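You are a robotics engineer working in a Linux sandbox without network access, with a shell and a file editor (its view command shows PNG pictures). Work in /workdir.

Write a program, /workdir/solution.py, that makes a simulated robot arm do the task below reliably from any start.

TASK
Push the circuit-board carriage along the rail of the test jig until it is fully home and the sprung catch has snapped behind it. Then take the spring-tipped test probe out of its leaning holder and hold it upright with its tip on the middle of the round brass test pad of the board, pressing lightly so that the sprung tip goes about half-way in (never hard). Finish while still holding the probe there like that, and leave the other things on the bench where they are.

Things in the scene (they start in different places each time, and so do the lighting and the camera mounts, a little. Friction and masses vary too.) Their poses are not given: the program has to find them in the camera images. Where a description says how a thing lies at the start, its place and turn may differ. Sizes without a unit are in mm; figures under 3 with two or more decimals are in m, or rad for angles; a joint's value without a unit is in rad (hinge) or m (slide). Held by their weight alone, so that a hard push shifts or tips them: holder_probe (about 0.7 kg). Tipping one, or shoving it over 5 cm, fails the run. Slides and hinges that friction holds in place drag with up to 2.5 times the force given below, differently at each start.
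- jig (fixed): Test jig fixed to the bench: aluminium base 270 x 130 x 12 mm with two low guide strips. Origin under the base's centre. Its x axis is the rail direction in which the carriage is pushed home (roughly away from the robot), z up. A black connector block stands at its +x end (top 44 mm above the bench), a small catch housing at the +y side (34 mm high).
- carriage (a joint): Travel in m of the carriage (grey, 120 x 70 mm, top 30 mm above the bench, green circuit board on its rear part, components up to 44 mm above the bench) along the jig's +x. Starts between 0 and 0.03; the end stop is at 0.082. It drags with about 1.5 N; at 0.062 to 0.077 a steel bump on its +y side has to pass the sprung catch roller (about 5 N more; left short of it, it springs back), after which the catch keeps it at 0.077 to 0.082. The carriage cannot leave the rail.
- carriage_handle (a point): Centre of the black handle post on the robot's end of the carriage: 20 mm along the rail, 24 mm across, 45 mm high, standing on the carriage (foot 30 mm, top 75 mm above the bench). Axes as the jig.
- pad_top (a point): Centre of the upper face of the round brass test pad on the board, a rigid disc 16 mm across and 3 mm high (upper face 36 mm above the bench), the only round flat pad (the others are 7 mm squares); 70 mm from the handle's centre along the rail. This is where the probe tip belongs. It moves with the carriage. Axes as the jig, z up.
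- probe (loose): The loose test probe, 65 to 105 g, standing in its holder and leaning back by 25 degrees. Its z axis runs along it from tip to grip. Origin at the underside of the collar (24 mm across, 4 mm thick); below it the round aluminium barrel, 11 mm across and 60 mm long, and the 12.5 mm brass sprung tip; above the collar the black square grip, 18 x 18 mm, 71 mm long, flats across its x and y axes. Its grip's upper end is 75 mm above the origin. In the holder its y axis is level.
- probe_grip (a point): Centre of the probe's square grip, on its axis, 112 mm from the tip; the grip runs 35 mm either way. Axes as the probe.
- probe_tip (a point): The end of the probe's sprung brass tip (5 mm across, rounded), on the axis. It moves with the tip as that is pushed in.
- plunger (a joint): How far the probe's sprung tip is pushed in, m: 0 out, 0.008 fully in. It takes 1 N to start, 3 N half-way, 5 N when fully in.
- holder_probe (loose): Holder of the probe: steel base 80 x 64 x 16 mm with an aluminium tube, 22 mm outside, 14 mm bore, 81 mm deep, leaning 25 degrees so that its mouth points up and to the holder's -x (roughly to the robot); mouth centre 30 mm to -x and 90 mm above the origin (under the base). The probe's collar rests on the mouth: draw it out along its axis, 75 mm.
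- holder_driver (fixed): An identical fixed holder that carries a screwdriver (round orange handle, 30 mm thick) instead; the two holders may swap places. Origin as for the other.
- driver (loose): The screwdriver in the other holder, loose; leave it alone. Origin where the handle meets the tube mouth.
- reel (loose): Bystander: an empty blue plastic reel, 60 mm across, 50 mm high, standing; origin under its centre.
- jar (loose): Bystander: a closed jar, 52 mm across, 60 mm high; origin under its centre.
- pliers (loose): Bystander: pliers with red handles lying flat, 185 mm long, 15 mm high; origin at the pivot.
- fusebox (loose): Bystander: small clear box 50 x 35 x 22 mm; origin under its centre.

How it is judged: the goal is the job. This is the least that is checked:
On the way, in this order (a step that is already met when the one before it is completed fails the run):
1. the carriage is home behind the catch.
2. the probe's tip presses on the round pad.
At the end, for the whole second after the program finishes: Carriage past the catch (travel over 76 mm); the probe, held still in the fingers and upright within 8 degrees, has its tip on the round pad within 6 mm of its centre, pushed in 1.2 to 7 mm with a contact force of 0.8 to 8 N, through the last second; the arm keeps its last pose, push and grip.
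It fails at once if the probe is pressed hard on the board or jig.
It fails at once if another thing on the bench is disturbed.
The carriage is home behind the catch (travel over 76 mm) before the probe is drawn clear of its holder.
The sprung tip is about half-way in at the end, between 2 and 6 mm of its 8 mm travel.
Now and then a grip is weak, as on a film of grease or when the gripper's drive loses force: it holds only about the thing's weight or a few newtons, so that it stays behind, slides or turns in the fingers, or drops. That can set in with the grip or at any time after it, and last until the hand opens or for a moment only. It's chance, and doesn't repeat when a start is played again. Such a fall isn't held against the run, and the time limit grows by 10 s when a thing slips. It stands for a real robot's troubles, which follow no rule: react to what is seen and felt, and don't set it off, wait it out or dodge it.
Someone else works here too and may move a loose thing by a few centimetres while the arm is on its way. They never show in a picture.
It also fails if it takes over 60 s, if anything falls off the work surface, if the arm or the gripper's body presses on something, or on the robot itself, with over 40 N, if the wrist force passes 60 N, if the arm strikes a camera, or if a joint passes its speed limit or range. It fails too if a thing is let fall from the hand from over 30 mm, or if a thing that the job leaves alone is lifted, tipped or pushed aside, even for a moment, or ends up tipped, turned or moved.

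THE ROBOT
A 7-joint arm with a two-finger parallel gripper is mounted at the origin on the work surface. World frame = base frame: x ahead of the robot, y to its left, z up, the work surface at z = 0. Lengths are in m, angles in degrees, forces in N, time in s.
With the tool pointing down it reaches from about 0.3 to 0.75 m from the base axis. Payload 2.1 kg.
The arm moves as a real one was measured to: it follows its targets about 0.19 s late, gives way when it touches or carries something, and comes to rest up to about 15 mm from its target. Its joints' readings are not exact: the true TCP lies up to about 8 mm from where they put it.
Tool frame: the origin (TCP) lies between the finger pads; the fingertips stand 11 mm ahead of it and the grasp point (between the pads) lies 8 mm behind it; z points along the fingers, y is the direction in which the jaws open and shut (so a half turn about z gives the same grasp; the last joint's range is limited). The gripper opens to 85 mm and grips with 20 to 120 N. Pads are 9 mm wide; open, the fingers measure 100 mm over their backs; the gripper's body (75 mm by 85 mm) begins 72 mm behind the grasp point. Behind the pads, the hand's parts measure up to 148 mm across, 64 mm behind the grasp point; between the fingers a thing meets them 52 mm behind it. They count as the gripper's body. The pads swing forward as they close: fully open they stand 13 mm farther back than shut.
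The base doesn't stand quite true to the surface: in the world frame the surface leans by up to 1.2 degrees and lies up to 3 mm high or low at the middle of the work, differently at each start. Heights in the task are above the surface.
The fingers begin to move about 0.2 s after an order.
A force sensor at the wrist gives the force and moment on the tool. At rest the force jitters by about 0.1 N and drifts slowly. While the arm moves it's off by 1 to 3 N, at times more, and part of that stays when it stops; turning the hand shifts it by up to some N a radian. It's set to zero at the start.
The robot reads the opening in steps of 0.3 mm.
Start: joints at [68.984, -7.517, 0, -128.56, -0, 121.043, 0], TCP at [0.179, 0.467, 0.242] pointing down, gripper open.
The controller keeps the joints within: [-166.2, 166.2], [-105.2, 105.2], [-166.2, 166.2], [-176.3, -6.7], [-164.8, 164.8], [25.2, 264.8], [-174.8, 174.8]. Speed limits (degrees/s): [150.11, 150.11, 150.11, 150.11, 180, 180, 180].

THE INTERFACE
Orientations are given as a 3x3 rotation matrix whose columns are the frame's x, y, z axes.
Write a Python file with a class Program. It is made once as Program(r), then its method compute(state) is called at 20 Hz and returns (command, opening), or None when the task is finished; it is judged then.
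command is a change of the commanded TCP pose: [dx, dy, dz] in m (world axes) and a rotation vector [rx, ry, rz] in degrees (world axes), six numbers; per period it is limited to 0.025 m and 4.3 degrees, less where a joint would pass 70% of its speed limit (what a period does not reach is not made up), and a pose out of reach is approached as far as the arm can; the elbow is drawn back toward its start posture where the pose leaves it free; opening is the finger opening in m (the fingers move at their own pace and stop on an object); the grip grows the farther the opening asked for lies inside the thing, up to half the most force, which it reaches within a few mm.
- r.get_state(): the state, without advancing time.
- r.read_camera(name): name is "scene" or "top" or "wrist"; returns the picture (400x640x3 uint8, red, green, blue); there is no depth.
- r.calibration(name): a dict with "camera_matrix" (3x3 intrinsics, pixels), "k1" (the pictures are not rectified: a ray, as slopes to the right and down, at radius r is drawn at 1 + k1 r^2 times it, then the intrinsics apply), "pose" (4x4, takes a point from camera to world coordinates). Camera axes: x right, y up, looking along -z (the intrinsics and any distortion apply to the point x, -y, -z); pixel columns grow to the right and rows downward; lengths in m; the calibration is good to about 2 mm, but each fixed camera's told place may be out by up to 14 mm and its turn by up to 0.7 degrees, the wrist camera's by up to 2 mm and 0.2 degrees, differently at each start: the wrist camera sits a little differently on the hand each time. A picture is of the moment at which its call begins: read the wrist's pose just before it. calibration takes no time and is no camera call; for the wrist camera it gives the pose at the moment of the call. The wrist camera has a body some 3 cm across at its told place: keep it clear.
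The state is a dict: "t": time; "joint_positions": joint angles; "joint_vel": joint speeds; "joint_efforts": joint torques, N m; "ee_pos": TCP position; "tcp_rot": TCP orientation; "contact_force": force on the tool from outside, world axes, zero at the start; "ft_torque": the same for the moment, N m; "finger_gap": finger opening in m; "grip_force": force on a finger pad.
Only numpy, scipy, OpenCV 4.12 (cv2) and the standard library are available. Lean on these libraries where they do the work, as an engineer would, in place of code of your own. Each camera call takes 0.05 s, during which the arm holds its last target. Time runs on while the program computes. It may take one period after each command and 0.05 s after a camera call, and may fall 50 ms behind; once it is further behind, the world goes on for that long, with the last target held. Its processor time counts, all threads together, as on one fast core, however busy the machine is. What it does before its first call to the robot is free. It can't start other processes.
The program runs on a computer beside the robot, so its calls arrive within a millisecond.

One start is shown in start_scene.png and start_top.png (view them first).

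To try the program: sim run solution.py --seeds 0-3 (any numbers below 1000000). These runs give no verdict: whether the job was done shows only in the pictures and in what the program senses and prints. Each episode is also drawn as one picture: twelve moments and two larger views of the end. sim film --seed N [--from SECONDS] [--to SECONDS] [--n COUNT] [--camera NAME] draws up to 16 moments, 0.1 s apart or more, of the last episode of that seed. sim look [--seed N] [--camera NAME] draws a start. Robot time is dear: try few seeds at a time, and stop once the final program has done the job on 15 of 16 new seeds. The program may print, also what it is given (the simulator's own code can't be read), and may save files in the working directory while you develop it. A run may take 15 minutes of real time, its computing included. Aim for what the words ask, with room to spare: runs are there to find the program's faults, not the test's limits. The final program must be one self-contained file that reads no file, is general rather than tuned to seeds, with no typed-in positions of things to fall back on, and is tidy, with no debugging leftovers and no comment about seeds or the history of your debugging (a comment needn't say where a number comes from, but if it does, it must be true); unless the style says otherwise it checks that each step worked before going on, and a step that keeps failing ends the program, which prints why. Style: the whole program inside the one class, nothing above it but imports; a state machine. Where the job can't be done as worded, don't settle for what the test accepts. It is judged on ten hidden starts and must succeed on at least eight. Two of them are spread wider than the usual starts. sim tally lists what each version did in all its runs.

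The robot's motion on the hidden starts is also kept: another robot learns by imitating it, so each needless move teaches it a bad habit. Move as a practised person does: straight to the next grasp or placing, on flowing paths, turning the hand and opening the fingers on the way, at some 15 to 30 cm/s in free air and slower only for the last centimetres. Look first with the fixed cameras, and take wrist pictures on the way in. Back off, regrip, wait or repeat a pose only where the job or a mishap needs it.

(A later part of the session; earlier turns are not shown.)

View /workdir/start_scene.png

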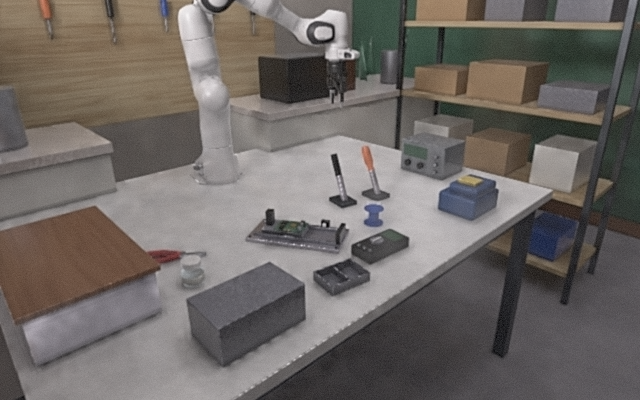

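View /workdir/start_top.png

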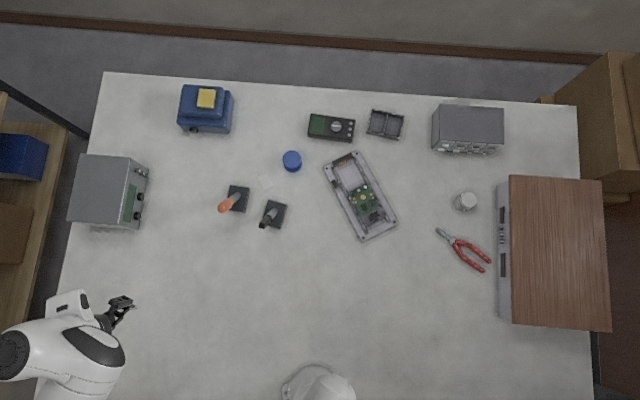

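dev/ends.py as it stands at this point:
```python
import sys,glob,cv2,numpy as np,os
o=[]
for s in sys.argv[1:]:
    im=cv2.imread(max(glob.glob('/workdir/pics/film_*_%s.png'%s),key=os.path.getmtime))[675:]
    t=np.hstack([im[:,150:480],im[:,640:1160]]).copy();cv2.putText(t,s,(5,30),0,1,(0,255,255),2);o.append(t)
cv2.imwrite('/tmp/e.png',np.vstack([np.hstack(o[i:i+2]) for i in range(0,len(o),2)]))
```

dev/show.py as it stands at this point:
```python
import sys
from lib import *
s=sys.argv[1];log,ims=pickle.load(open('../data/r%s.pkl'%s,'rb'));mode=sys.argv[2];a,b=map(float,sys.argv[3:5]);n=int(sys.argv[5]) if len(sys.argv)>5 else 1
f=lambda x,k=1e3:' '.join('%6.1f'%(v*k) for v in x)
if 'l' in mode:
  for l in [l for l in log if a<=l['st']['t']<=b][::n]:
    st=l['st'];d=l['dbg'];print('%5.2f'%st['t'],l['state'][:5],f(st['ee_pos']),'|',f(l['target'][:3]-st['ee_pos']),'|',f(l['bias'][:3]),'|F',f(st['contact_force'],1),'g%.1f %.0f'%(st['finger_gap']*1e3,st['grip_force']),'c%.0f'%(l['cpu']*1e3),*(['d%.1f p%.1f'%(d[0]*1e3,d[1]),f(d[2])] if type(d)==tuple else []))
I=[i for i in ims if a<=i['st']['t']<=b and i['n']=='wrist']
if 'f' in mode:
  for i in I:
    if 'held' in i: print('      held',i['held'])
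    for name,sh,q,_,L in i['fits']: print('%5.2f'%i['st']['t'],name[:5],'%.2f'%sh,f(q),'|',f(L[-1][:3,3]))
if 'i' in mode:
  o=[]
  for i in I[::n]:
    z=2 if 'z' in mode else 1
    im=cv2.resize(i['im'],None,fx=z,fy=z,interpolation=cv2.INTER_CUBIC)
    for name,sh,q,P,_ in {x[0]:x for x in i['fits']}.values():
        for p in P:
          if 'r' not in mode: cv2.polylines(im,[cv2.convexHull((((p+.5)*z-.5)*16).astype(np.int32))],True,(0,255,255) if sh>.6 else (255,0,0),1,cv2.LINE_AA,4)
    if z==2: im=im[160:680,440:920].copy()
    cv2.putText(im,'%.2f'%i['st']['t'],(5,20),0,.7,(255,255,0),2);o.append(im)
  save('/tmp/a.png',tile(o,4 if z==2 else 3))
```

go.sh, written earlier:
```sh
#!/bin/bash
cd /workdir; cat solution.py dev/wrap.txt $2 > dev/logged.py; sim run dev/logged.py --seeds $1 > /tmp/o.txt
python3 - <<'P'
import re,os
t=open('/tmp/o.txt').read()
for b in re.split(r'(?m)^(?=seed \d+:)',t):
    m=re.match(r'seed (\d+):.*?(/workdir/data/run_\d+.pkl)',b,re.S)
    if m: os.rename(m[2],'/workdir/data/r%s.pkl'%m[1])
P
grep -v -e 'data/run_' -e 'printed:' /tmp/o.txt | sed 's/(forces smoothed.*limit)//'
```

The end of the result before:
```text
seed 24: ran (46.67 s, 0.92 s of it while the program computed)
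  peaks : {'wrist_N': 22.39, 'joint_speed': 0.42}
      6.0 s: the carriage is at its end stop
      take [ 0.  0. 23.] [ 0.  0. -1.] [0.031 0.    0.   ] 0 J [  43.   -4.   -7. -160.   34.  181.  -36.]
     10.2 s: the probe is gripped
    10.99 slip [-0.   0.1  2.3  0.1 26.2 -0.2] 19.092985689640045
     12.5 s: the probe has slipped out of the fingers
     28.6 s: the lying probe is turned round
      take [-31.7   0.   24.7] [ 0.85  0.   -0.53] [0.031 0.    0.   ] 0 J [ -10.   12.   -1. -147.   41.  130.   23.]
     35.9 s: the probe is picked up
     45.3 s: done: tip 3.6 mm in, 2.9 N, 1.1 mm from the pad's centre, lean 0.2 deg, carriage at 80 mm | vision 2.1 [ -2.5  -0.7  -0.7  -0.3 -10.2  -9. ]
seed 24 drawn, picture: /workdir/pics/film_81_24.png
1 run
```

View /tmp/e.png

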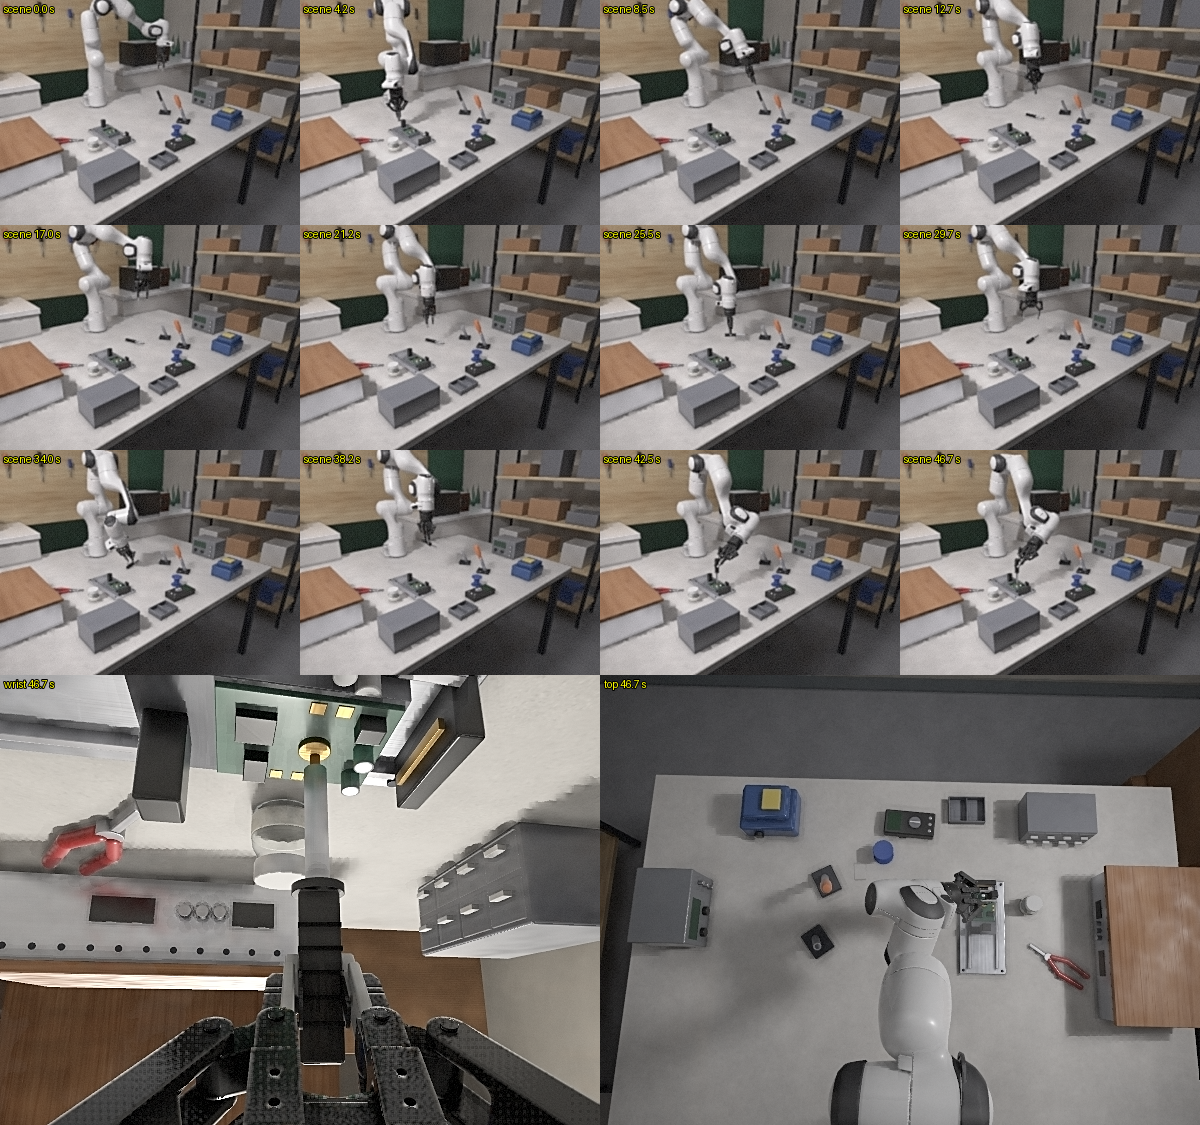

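```bash
cd /workdir && grep -n -i -e dbg -e seed -e 'open(' solution.py; sim run solution.py --seeds 200-205 | sed 's/(forces smoothed.*limit)//' | grep -v -e printed -e drawn,; python3 dev/ends.py 200 201 202 203 204 205
```

View /tmp/e.png

```text
seed 200: ran (18.3 s, 0.3 s of it while the program computed)
  peaks : {'wrist_N': 18.31, 'joint_speed': 0.38}
      6.0 s: the carriage is at its end stop
     10.1 s: the probe is gripped
     17.0 s: done: tip 3.6 mm in, 2.8 N, 0.4 mm from the pad's centre, lean 0.0 deg, carriage at 81 mm
seed 201: ran (20.29 s, 0.29 s of it while the program computed)
  peaks : {'wrist_N': 19.05, 'joint_speed': 0.37}
      6.2 s: the carriage is at its end stop
     10.4 s: the probe is gripped
     19.0 s: done: tip 3.5 mm in, 2.8 N, 0.1 mm from the pad's centre, lean 0.0 deg, carriage at 81 mm
seed 202: ran (20.81 s, 0.31 s of it while the program computed)
  peaks : {'wrist_N': 18.63, 'joint_speed': 0.38}
      6.5 s: the carriage is at its end stop
     11.3 s: the probe is gripped
     19.5 s: done: tip 3.5 mm in, 2.7 N, 0.1 mm from the pad's centre, lean 0.0 deg, carriage at 80 mm
seed 203: ran (17.81 s, 0.31 s of it while the program computed)
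  peaks : {'wrist_N': 17.3, 'joint_speed': 0.27}
      5.8 s: the carriage is at its end stop
      9.9 s: the probe is gripped
     16.5 s: done: tip 3.8 mm in, 3.0 N, 0.5 mm from the pad's centre, lean 0.1 deg, carriage at 81 mm
seed 204: ran (17.97 s, 0.27 s of it while the program computed)
  peaks : {'wrist_N': 19.71, 'joint_speed': 0.28}
      6.0 s: the carriage is at its end stop
      9.9 s: the probe is gripped
     16.7 s: done: tip 3.6 mm in, 2.7 N, 0.3 mm from the pad's centre, lean 0.1 deg, carriage at 81 mm
seed 205: ran (20.17 s, 0.32 s of it while the program computed)
  peaks : {'wrist_N': 18.88, 'joint_speed': 0.4}
      6.4 s: the carriage is at its end stop
     11.2 s: the probe is gripped
     18.9 s: done: tip 4.1 mm in, 3.1 N, 0.1 mm from the pad's centre, lean 0.0 deg, carriage at 81 mm
6 run
```

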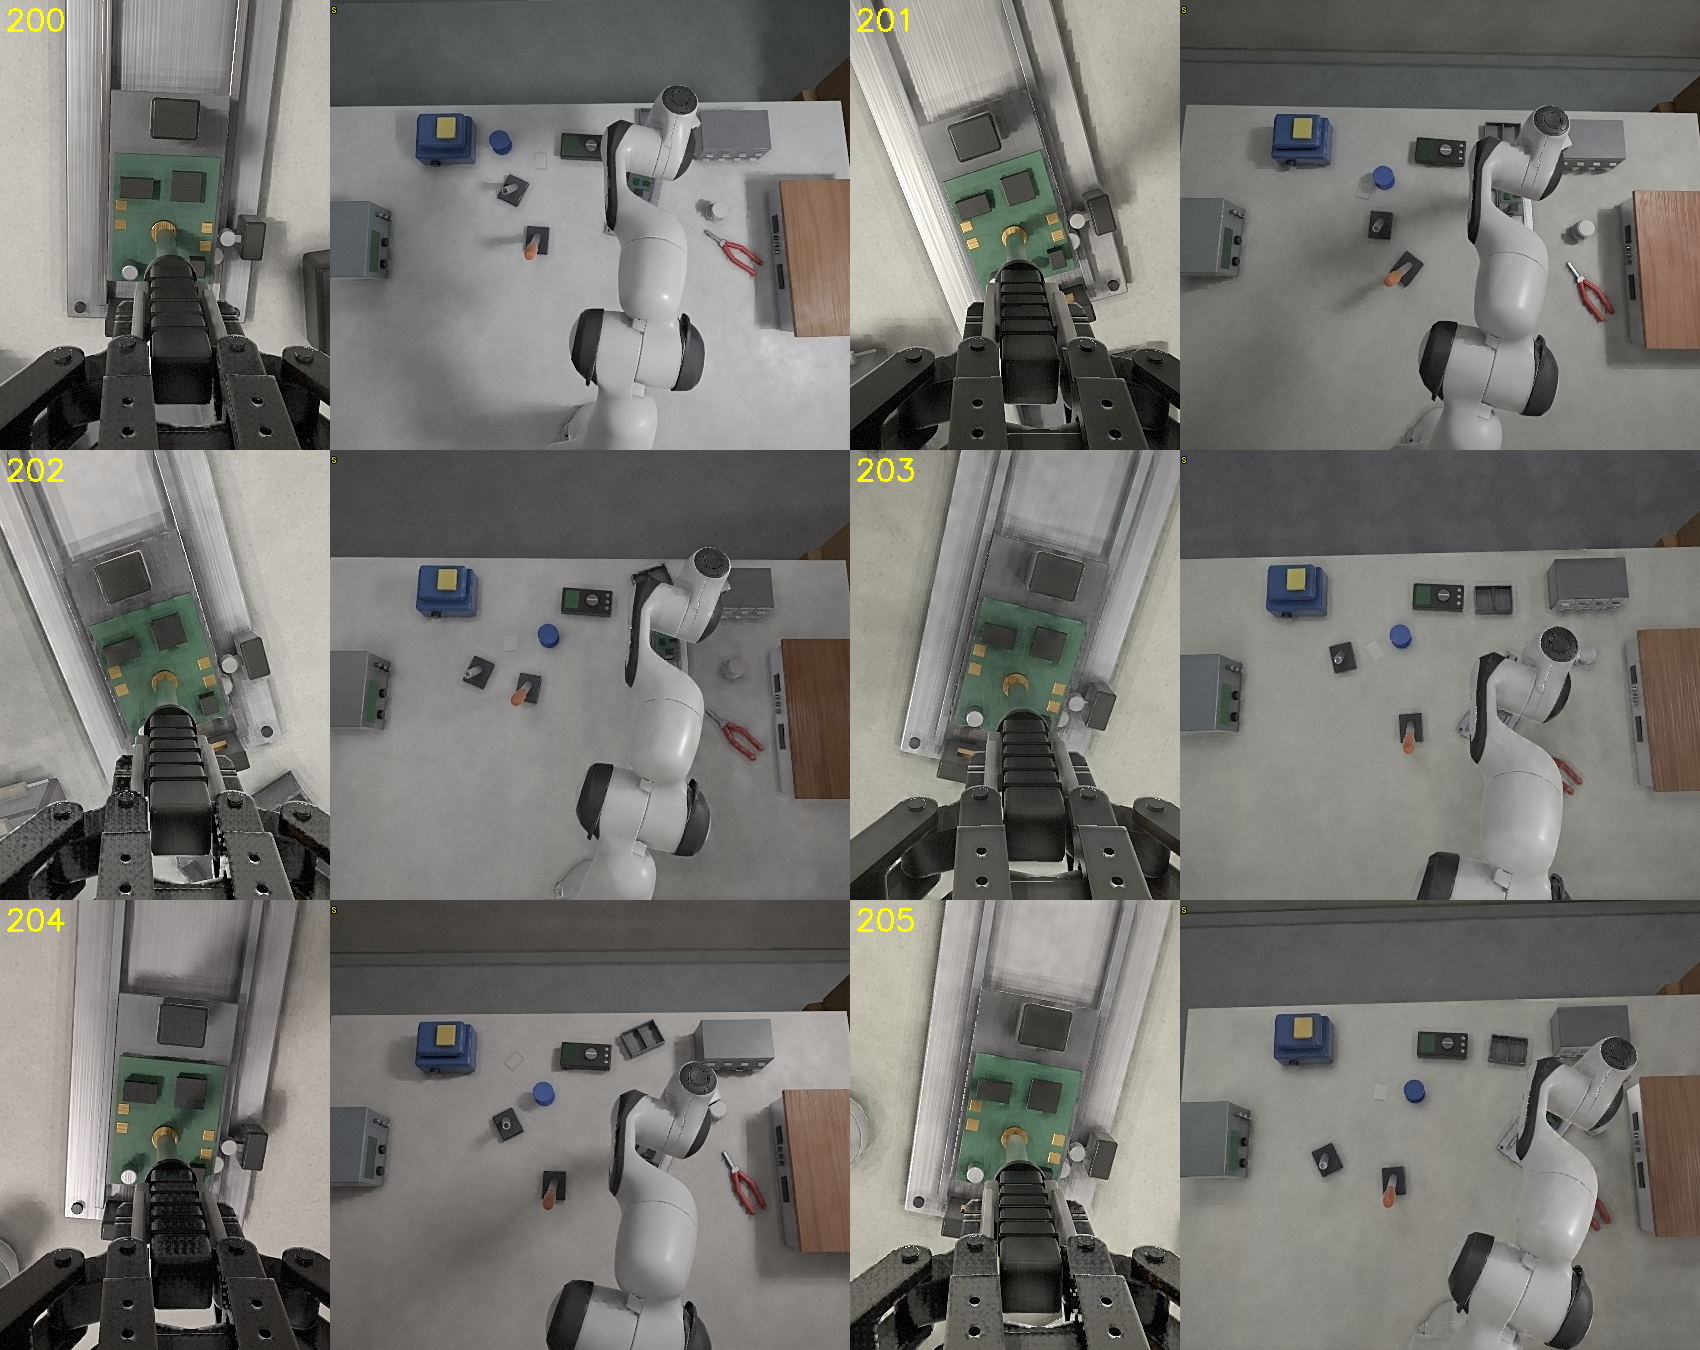

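```bash
cd /workdir && sim run solution.py --seeds 206-211 | sed 's/(forces smoothed.*limit)//' | grep -v -e printed -e drawn,; python3 dev/ends.py 206 207 208 209 210 211
```

View /tmp/e.png

```text
seed 206: ran (19.81 s, 0.31 s of it while the program computed)
  peaks : {'wrist_N': 20.88, 'joint_speed': 0.58}
      6.0 s: the carriage is at its end stop
     10.2 s: the probe is gripped
     10.2 s: the probe slips while it is drawn
     11.8 s: the probe is gripped
     11.8 s: the probe slips while it is drawn
     13.7 s: the holder has been moved
     16.0 s: the probe is gripped
     16.0 s: the probe slips while it is drawn
     17.8 s: the probe is gripped
     17.8 s: the probe slips while it is drawn
     18.5 s: giving up: step 'grasp' has been tried 5 times
seed 207: ran (22.3 s, 0.3 s of it while the program computed)
  peaks : {'wrist_N': 20.37, 'joint_speed': 0.55}
      6.3 s: the carriage is at its end stop
     10.9 s: the probe is gripped
     11.0 s: the probe slips while it is drawn
     12.1 s: the probe is gripped
     21.0 s: done: tip 3.5 mm in, 2.6 N, 0.1 mm from the pad's centre, lean 0.0 deg, carriage at 81 mm
seed 208: ran (17.97 s, 0.33 s of it while the program computed)
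  peaks : {'wrist_N': 22.81, 'joint_speed': 0.4}
      6.1 s: the carriage is at its end stop
     10.0 s: the probe is gripped
     16.7 s: done: tip 3.6 mm in, 2.7 N, 0.4 mm from the pad's centre, lean 0.0 deg, carriage at 82 mm
seed 209: ran (18.5 s, 0.3 s of it while the program computed)
  peaks : {'wrist_N': 20.62, 'joint_speed': 0.31}
      5.8 s: the carriage is at its end stop
     10.0 s: the probe is gripped
     17.2 s: done: tip 3.6 mm in, 2.7 N, 0.2 mm from the pad's centre, lean 0.0 deg, carriage at 81 mm
seed 210: ran (19.17 s, 0.32 s of it while the program computed)
  peaks : {'wrist_N': 23.09, 'joint_speed': 0.67}
      6.2 s: the carriage is at its end stop
      9.9 s: the probe is gripped
     17.9 s: done: tip 3.6 mm in, 2.8 N, 0.2 mm from the pad's centre, lean 0.0 deg, carriage at 80 mm
seed 211: ran (19.96 s, 0.31 s of it while the program computed)
  peaks : {'wrist_N': 15.47, 'joint_speed': 0.5}
      6.3 s: the carriage is at its end stop
     10.5 s: the probe is gripped
     18.7 s: done: tip 3.5 mm in, 2.7 N, 0.1 mm from the pad's centre, lean 0.1 deg, carriage at 82 mm
6 run
```

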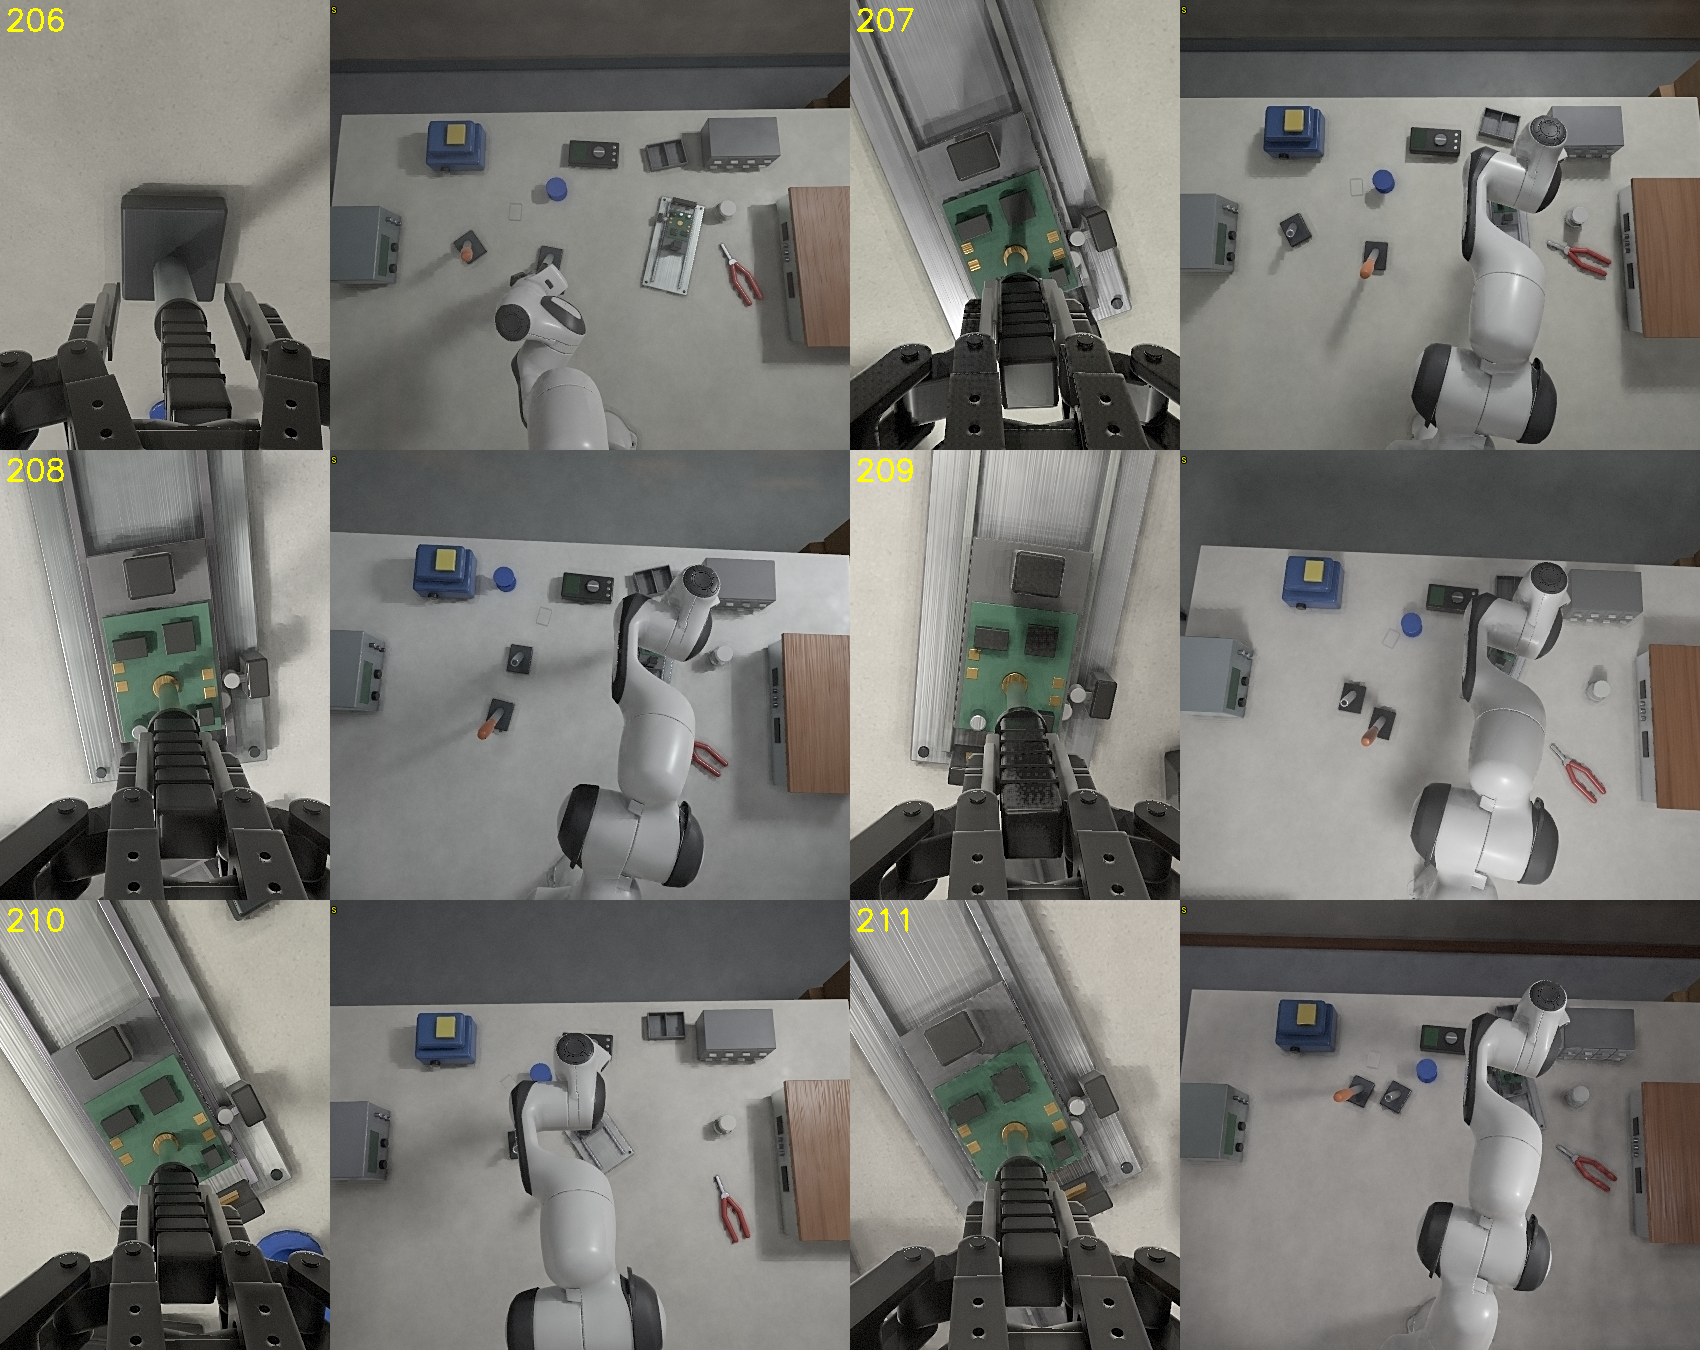

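```bash
cd /workdir && cp solution.py dev/v28.py; sim tally | tail -1; dev/go.sh 206-207; cd dev; python3 show.py 206 f 6 13 | cut -c1-140; python3 show.py 207 f 8.5 13.2 | cut -c1-140; python3 show.py 206 iz 8.6 10.5 1
```

View /tmp/a.png

```text
version 29, solution.py as it stands: 12 runs, on seeds 200-211; peak wrist force 23 N, highest fall 0 mm, largest shift of a thing to be left alone 26 mm
seed 206: ran (20.2 s, 0.3 s of it while the program computed)
  peaks : {'wrist_N': 21.32, 'joint_speed': 0.46}
      6.0 s: the carriage is at its end stop
     10.0 s: the holder has been moved 
      take [ 0.  0. 23.] [ 0.  0. -1.] [0.031 0.    0.   ] 0 J [ -21.  -14.   44. -164.  -21.  173.   53.]
     12.1 s: the probe is gripped
     18.9 s: done: tip 3.6 mm in, 2.6 N, 0.3 mm from the pad's centre, lean 0.0 deg, carriage at 82 mm | vision 2.8 [  4.1   0.7  -1.8  -1.1 -60.4   0.2]
seed 207: ran (21.61 s, 0.31 s of it while the program computed)
  peaks : {'wrist_N': 20.58, 'joint_speed': 0.55}
      6.3 s: the carriage is at its end stop
      take [ 0.  0. 23.] [ 0.  0. -1.] [0.031 0.    0.   ] 0 J [  29.   16.    8. -127.  -18.  162.   22.]
     11.0 s: the probe is gripped
    11.01 slip [  6.   -0.8  -3.7  -0.2 -78.5  -0.9] 58.45042903689318
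     20.3 s: done: tip 3.7 mm in, 2.7 N, 0.1 mm from the pad's centre, lean 0.0 deg, carriage at 81 mm | vision 5.0 [  6.2   0.4  -4.5  -0.3 -69.3   4.6]
seed 206 drawn, picture: /workdir/pics/film_95_206.png
seed 207 drawn, picture: /workdir/pics/film_95_207.png
2 run
 7.30 holde 0.80  442.1  138.5   13.4 -129.8    8.9    0.3   33.6    2.1 |  413.1  142.2  103.6
 7.55 holde 0.59  442.1  139.6   14.5 -129.4   26.6    1.8  -38.0   -8.5 |  414.7  143.0  105.3
 7.55 holde 0.67  440.9  139.4   16.5 -145.8   26.7   -2.8  -26.6   -7.6 |  413.7  143.7  107.3
 7.80 holde 0.57  441.8  141.4   15.1 -129.8   25.9   19.3  -62.4   21.4 |  414.1  143.2  105.9
 7.80 holde 0.66  439.9  142.0   19.1 -117.7   26.3   26.4  -78.8   25.0 |  412.2  142.9  109.8
 8.05 holde 0.61  441.6  144.2   14.9 -116.5   19.1   10.9  -61.9   22.7 |  413.4  146.5  105.5
 8.30 holde 0.67  442.8  144.5   12.1 -119.1   13.1    0.5  -52.9   24.3 |  414.2  147.8  102.5
 8.55 holde 0.67  443.2  144.5   10.0 -120.7    7.7   -2.6  -46.2   21.4 |  414.1  148.2  100.2
 8.80 holde 0.64  444.9  144.4    7.8 -121.3    2.4   -6.1  -38.7   19.7 |  415.4  148.5   97.9
 9.05 holde 0.48  445.8  144.2    5.4 -120.8   -0.7   -9.1  -30.7   17.8 |  416.1  148.6   95.4
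 9.05 holde 0.76  450.8  143.5   -3.6 -140.7   21.9   -5.2    2.9    1.1 |  423.1  147.9   87.0
10.00 holde 0.83  451.3  142.8   -3.9 -140.3   25.0   -4.0    8.2   -3.2 |  423.9  147.0   86.8
10.25 holde 0.80  451.7  143.1   -4.2 -141.6   25.5   -2.9    8.3   -4.5 |  424.3  147.2   86.6
10.50 holde 0.83  451.6  143.0   -4.5 -142.6   25.7   -2.7    8.6   -5.6 |  424.2  147.2   86.3
10.75 holde 0.81  451.1  143.1   -4.8 -142.6   26.9   -2.0    8.2   -6.6 |  423.8  147.1   86.0
11.00 holde 0.80  451.2  143.3   -5.1 -142.5   28.1   -2.0    7.4   -6.9 |  424.0  147.3   85.8
11.25 holde 0.78  451.3  143.2   -5.3 -142.4   27.2   -2.3    7.9   -7.1 |  424.0  147.3   85.5
11.50 holde 0.75  451.2  143.0   -5.5 -142.2   26.9   -3.4    7.6   -6.4 |  424.0  147.2   85.2
      held (False, None, array([ 0.0032, -0.    , -0.0009, -0.0001, -0.0584,  0.0001]))
12.05 probe 0.38    3.2   -0.0   -0.9   -0.1  -58.4    0.1 |    5.1    0.0   23.6
12.05 probe 0.49    3.9    0.4   -1.2   -0.1  -72.0    0.6 |    6.2   -0.4   23.8
      held (False, None, array([ 0.0032, -0.    , -0.0009, -0.0001, -0.0584,  0.0001]))
12.30 probe 0.54    3.8    0.5   -1.2   -0.0  -71.7    0.3 |    6.1   -0.5   23.8
      held (False, None, array([ 0.0032, -0.    , -0.0009, -0.0001, -0.0584,  0.0001]))
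12.55 probe 0.62    4.0    0.7   -1.2   -0.2  -75.9    0.8 |    6.4   -0.7   23.8
      held (False, None, array([ 0.0032, -0.    , -0.0009, -0.0001, -0.0584,  0.0001]))
12.80 probe 0.69    3.7    0.5   -1.5   -0.1  -57.5    2.0 |    5.6   -0.5   24.3
 8.61 holde 0.67  534.6  410.5    6.6  577.1   17.8   -1.5   47.7  -14.9 |  510.7  395.1   97.2
 8.86 holde 0.68  535.0  410.4    7.1  574.9   17.2   -0.7   52.1  -17.8 |  511.1  395.0   97.6
 9.11 holde 0.68  535.5  410.4    6.9  569.9   15.9   -0.1   59.5  -22.2 |  511.4  395.0   97.4
 9.36 holde 0.76  536.0  410.7    6.5  562.2   13.1    0.1   67.1  -24.9 |  511.6  395.3   96.9
 9.61 holde 0.76  536.1  411.1    6.1  557.1   11.5    0.9   71.5  -25.7 |  511.6  395.8   96.4
 9.86 holde 0.75  536.7  412.0    5.4  551.7    9.5    2.4   75.1  -26.3 |  512.0  396.5   95.7
10.11 holde 0.78  536.2  411.9    5.3  548.6   11.2    2.4   76.0  -24.2 |  511.6  396.6   95.6
10.36 holde 0.77  535.8  411.9    5.1  545.9   13.8    2.9   76.7  -22.7 |  511.3  396.7   95.5
      held (True, None, array([ 0.006 , -0.0008, -0.0037, -0.0002, -0.0785, -0.0009]))
10.96 probe 0.47    0.3   -0.8    0.2   -0.2   -2.0   -0.9 |    0.4    0.8   22.8
10.96 probe 0.55    5.9    0.1   -3.7   -0.3  -78.3   -0.3 |    8.6   -0.1   26.1
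      held (False, None, array([ 0.006 , -0.0008, -0.0037, -0.0002, -0.0785, -0.0009]))
11.21 probe 0.60    5.9    0.2   -3.7   -0.3  -77.7    0.4 |    8.5   -0.2   26.1
      held (False, None, array([ 0.006 , -0.0008, -0.0037, -0.0002, -0.0785, -0.0009]))
11.46 probe 0.70    6.0    0.0   -3.6   -0.4  -81.9   -1.7 |    8.8    0.0   26.0
      held (False, None, array([ 0.006 , -0.0008, -0.0037, -0.0002, -0.0785, -0.0009]))
11.71 probe 0.63    5.4   -0.5   -3.4   -0.4  -66.0   -4.4 |    7.7    0.7   26.0
      held (False, None, array([ 0.0059,  0.0005, -0.0038, -0.0001, -0.0738,  0.0034]))
11.96 probe 0.91    5.9    0.5   -3.8   -0.1  -73.8    3.4 |    8.5   -0.6   26.3
      held (False, None, array([ 0.0062,  0.0004, -0.0043, -0.0001, -0.0704,  0.0039]))
12.21 probe 0.96    6.2    0.4   -4.3   -0.1  -70.4    3.9 |    8.6   -0.6   26.7
      held (False, None, array([ 0.0062,  0.0004, -0.0043, -0.0003, -0.0698,  0.0043]))
12.46 probe 0.85    6.2    0.4   -4.3   -0.3  -69.8    4.3 |    8.6   -0.6   26.8
      held (False, None, array([ 0.0062,  0.0004, -0.0045, -0.0003, -0.0693,  0.0046]))
12.71 probe 0.89    6.2    0.4   -4.5   -0.3  -69.3    4.6 |    8.7   -0.6   27.0
      held (False, None, array([ 0.0062,  0.0004, -0.0045, -0.0003, -0.0693,  0.0046]))
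```

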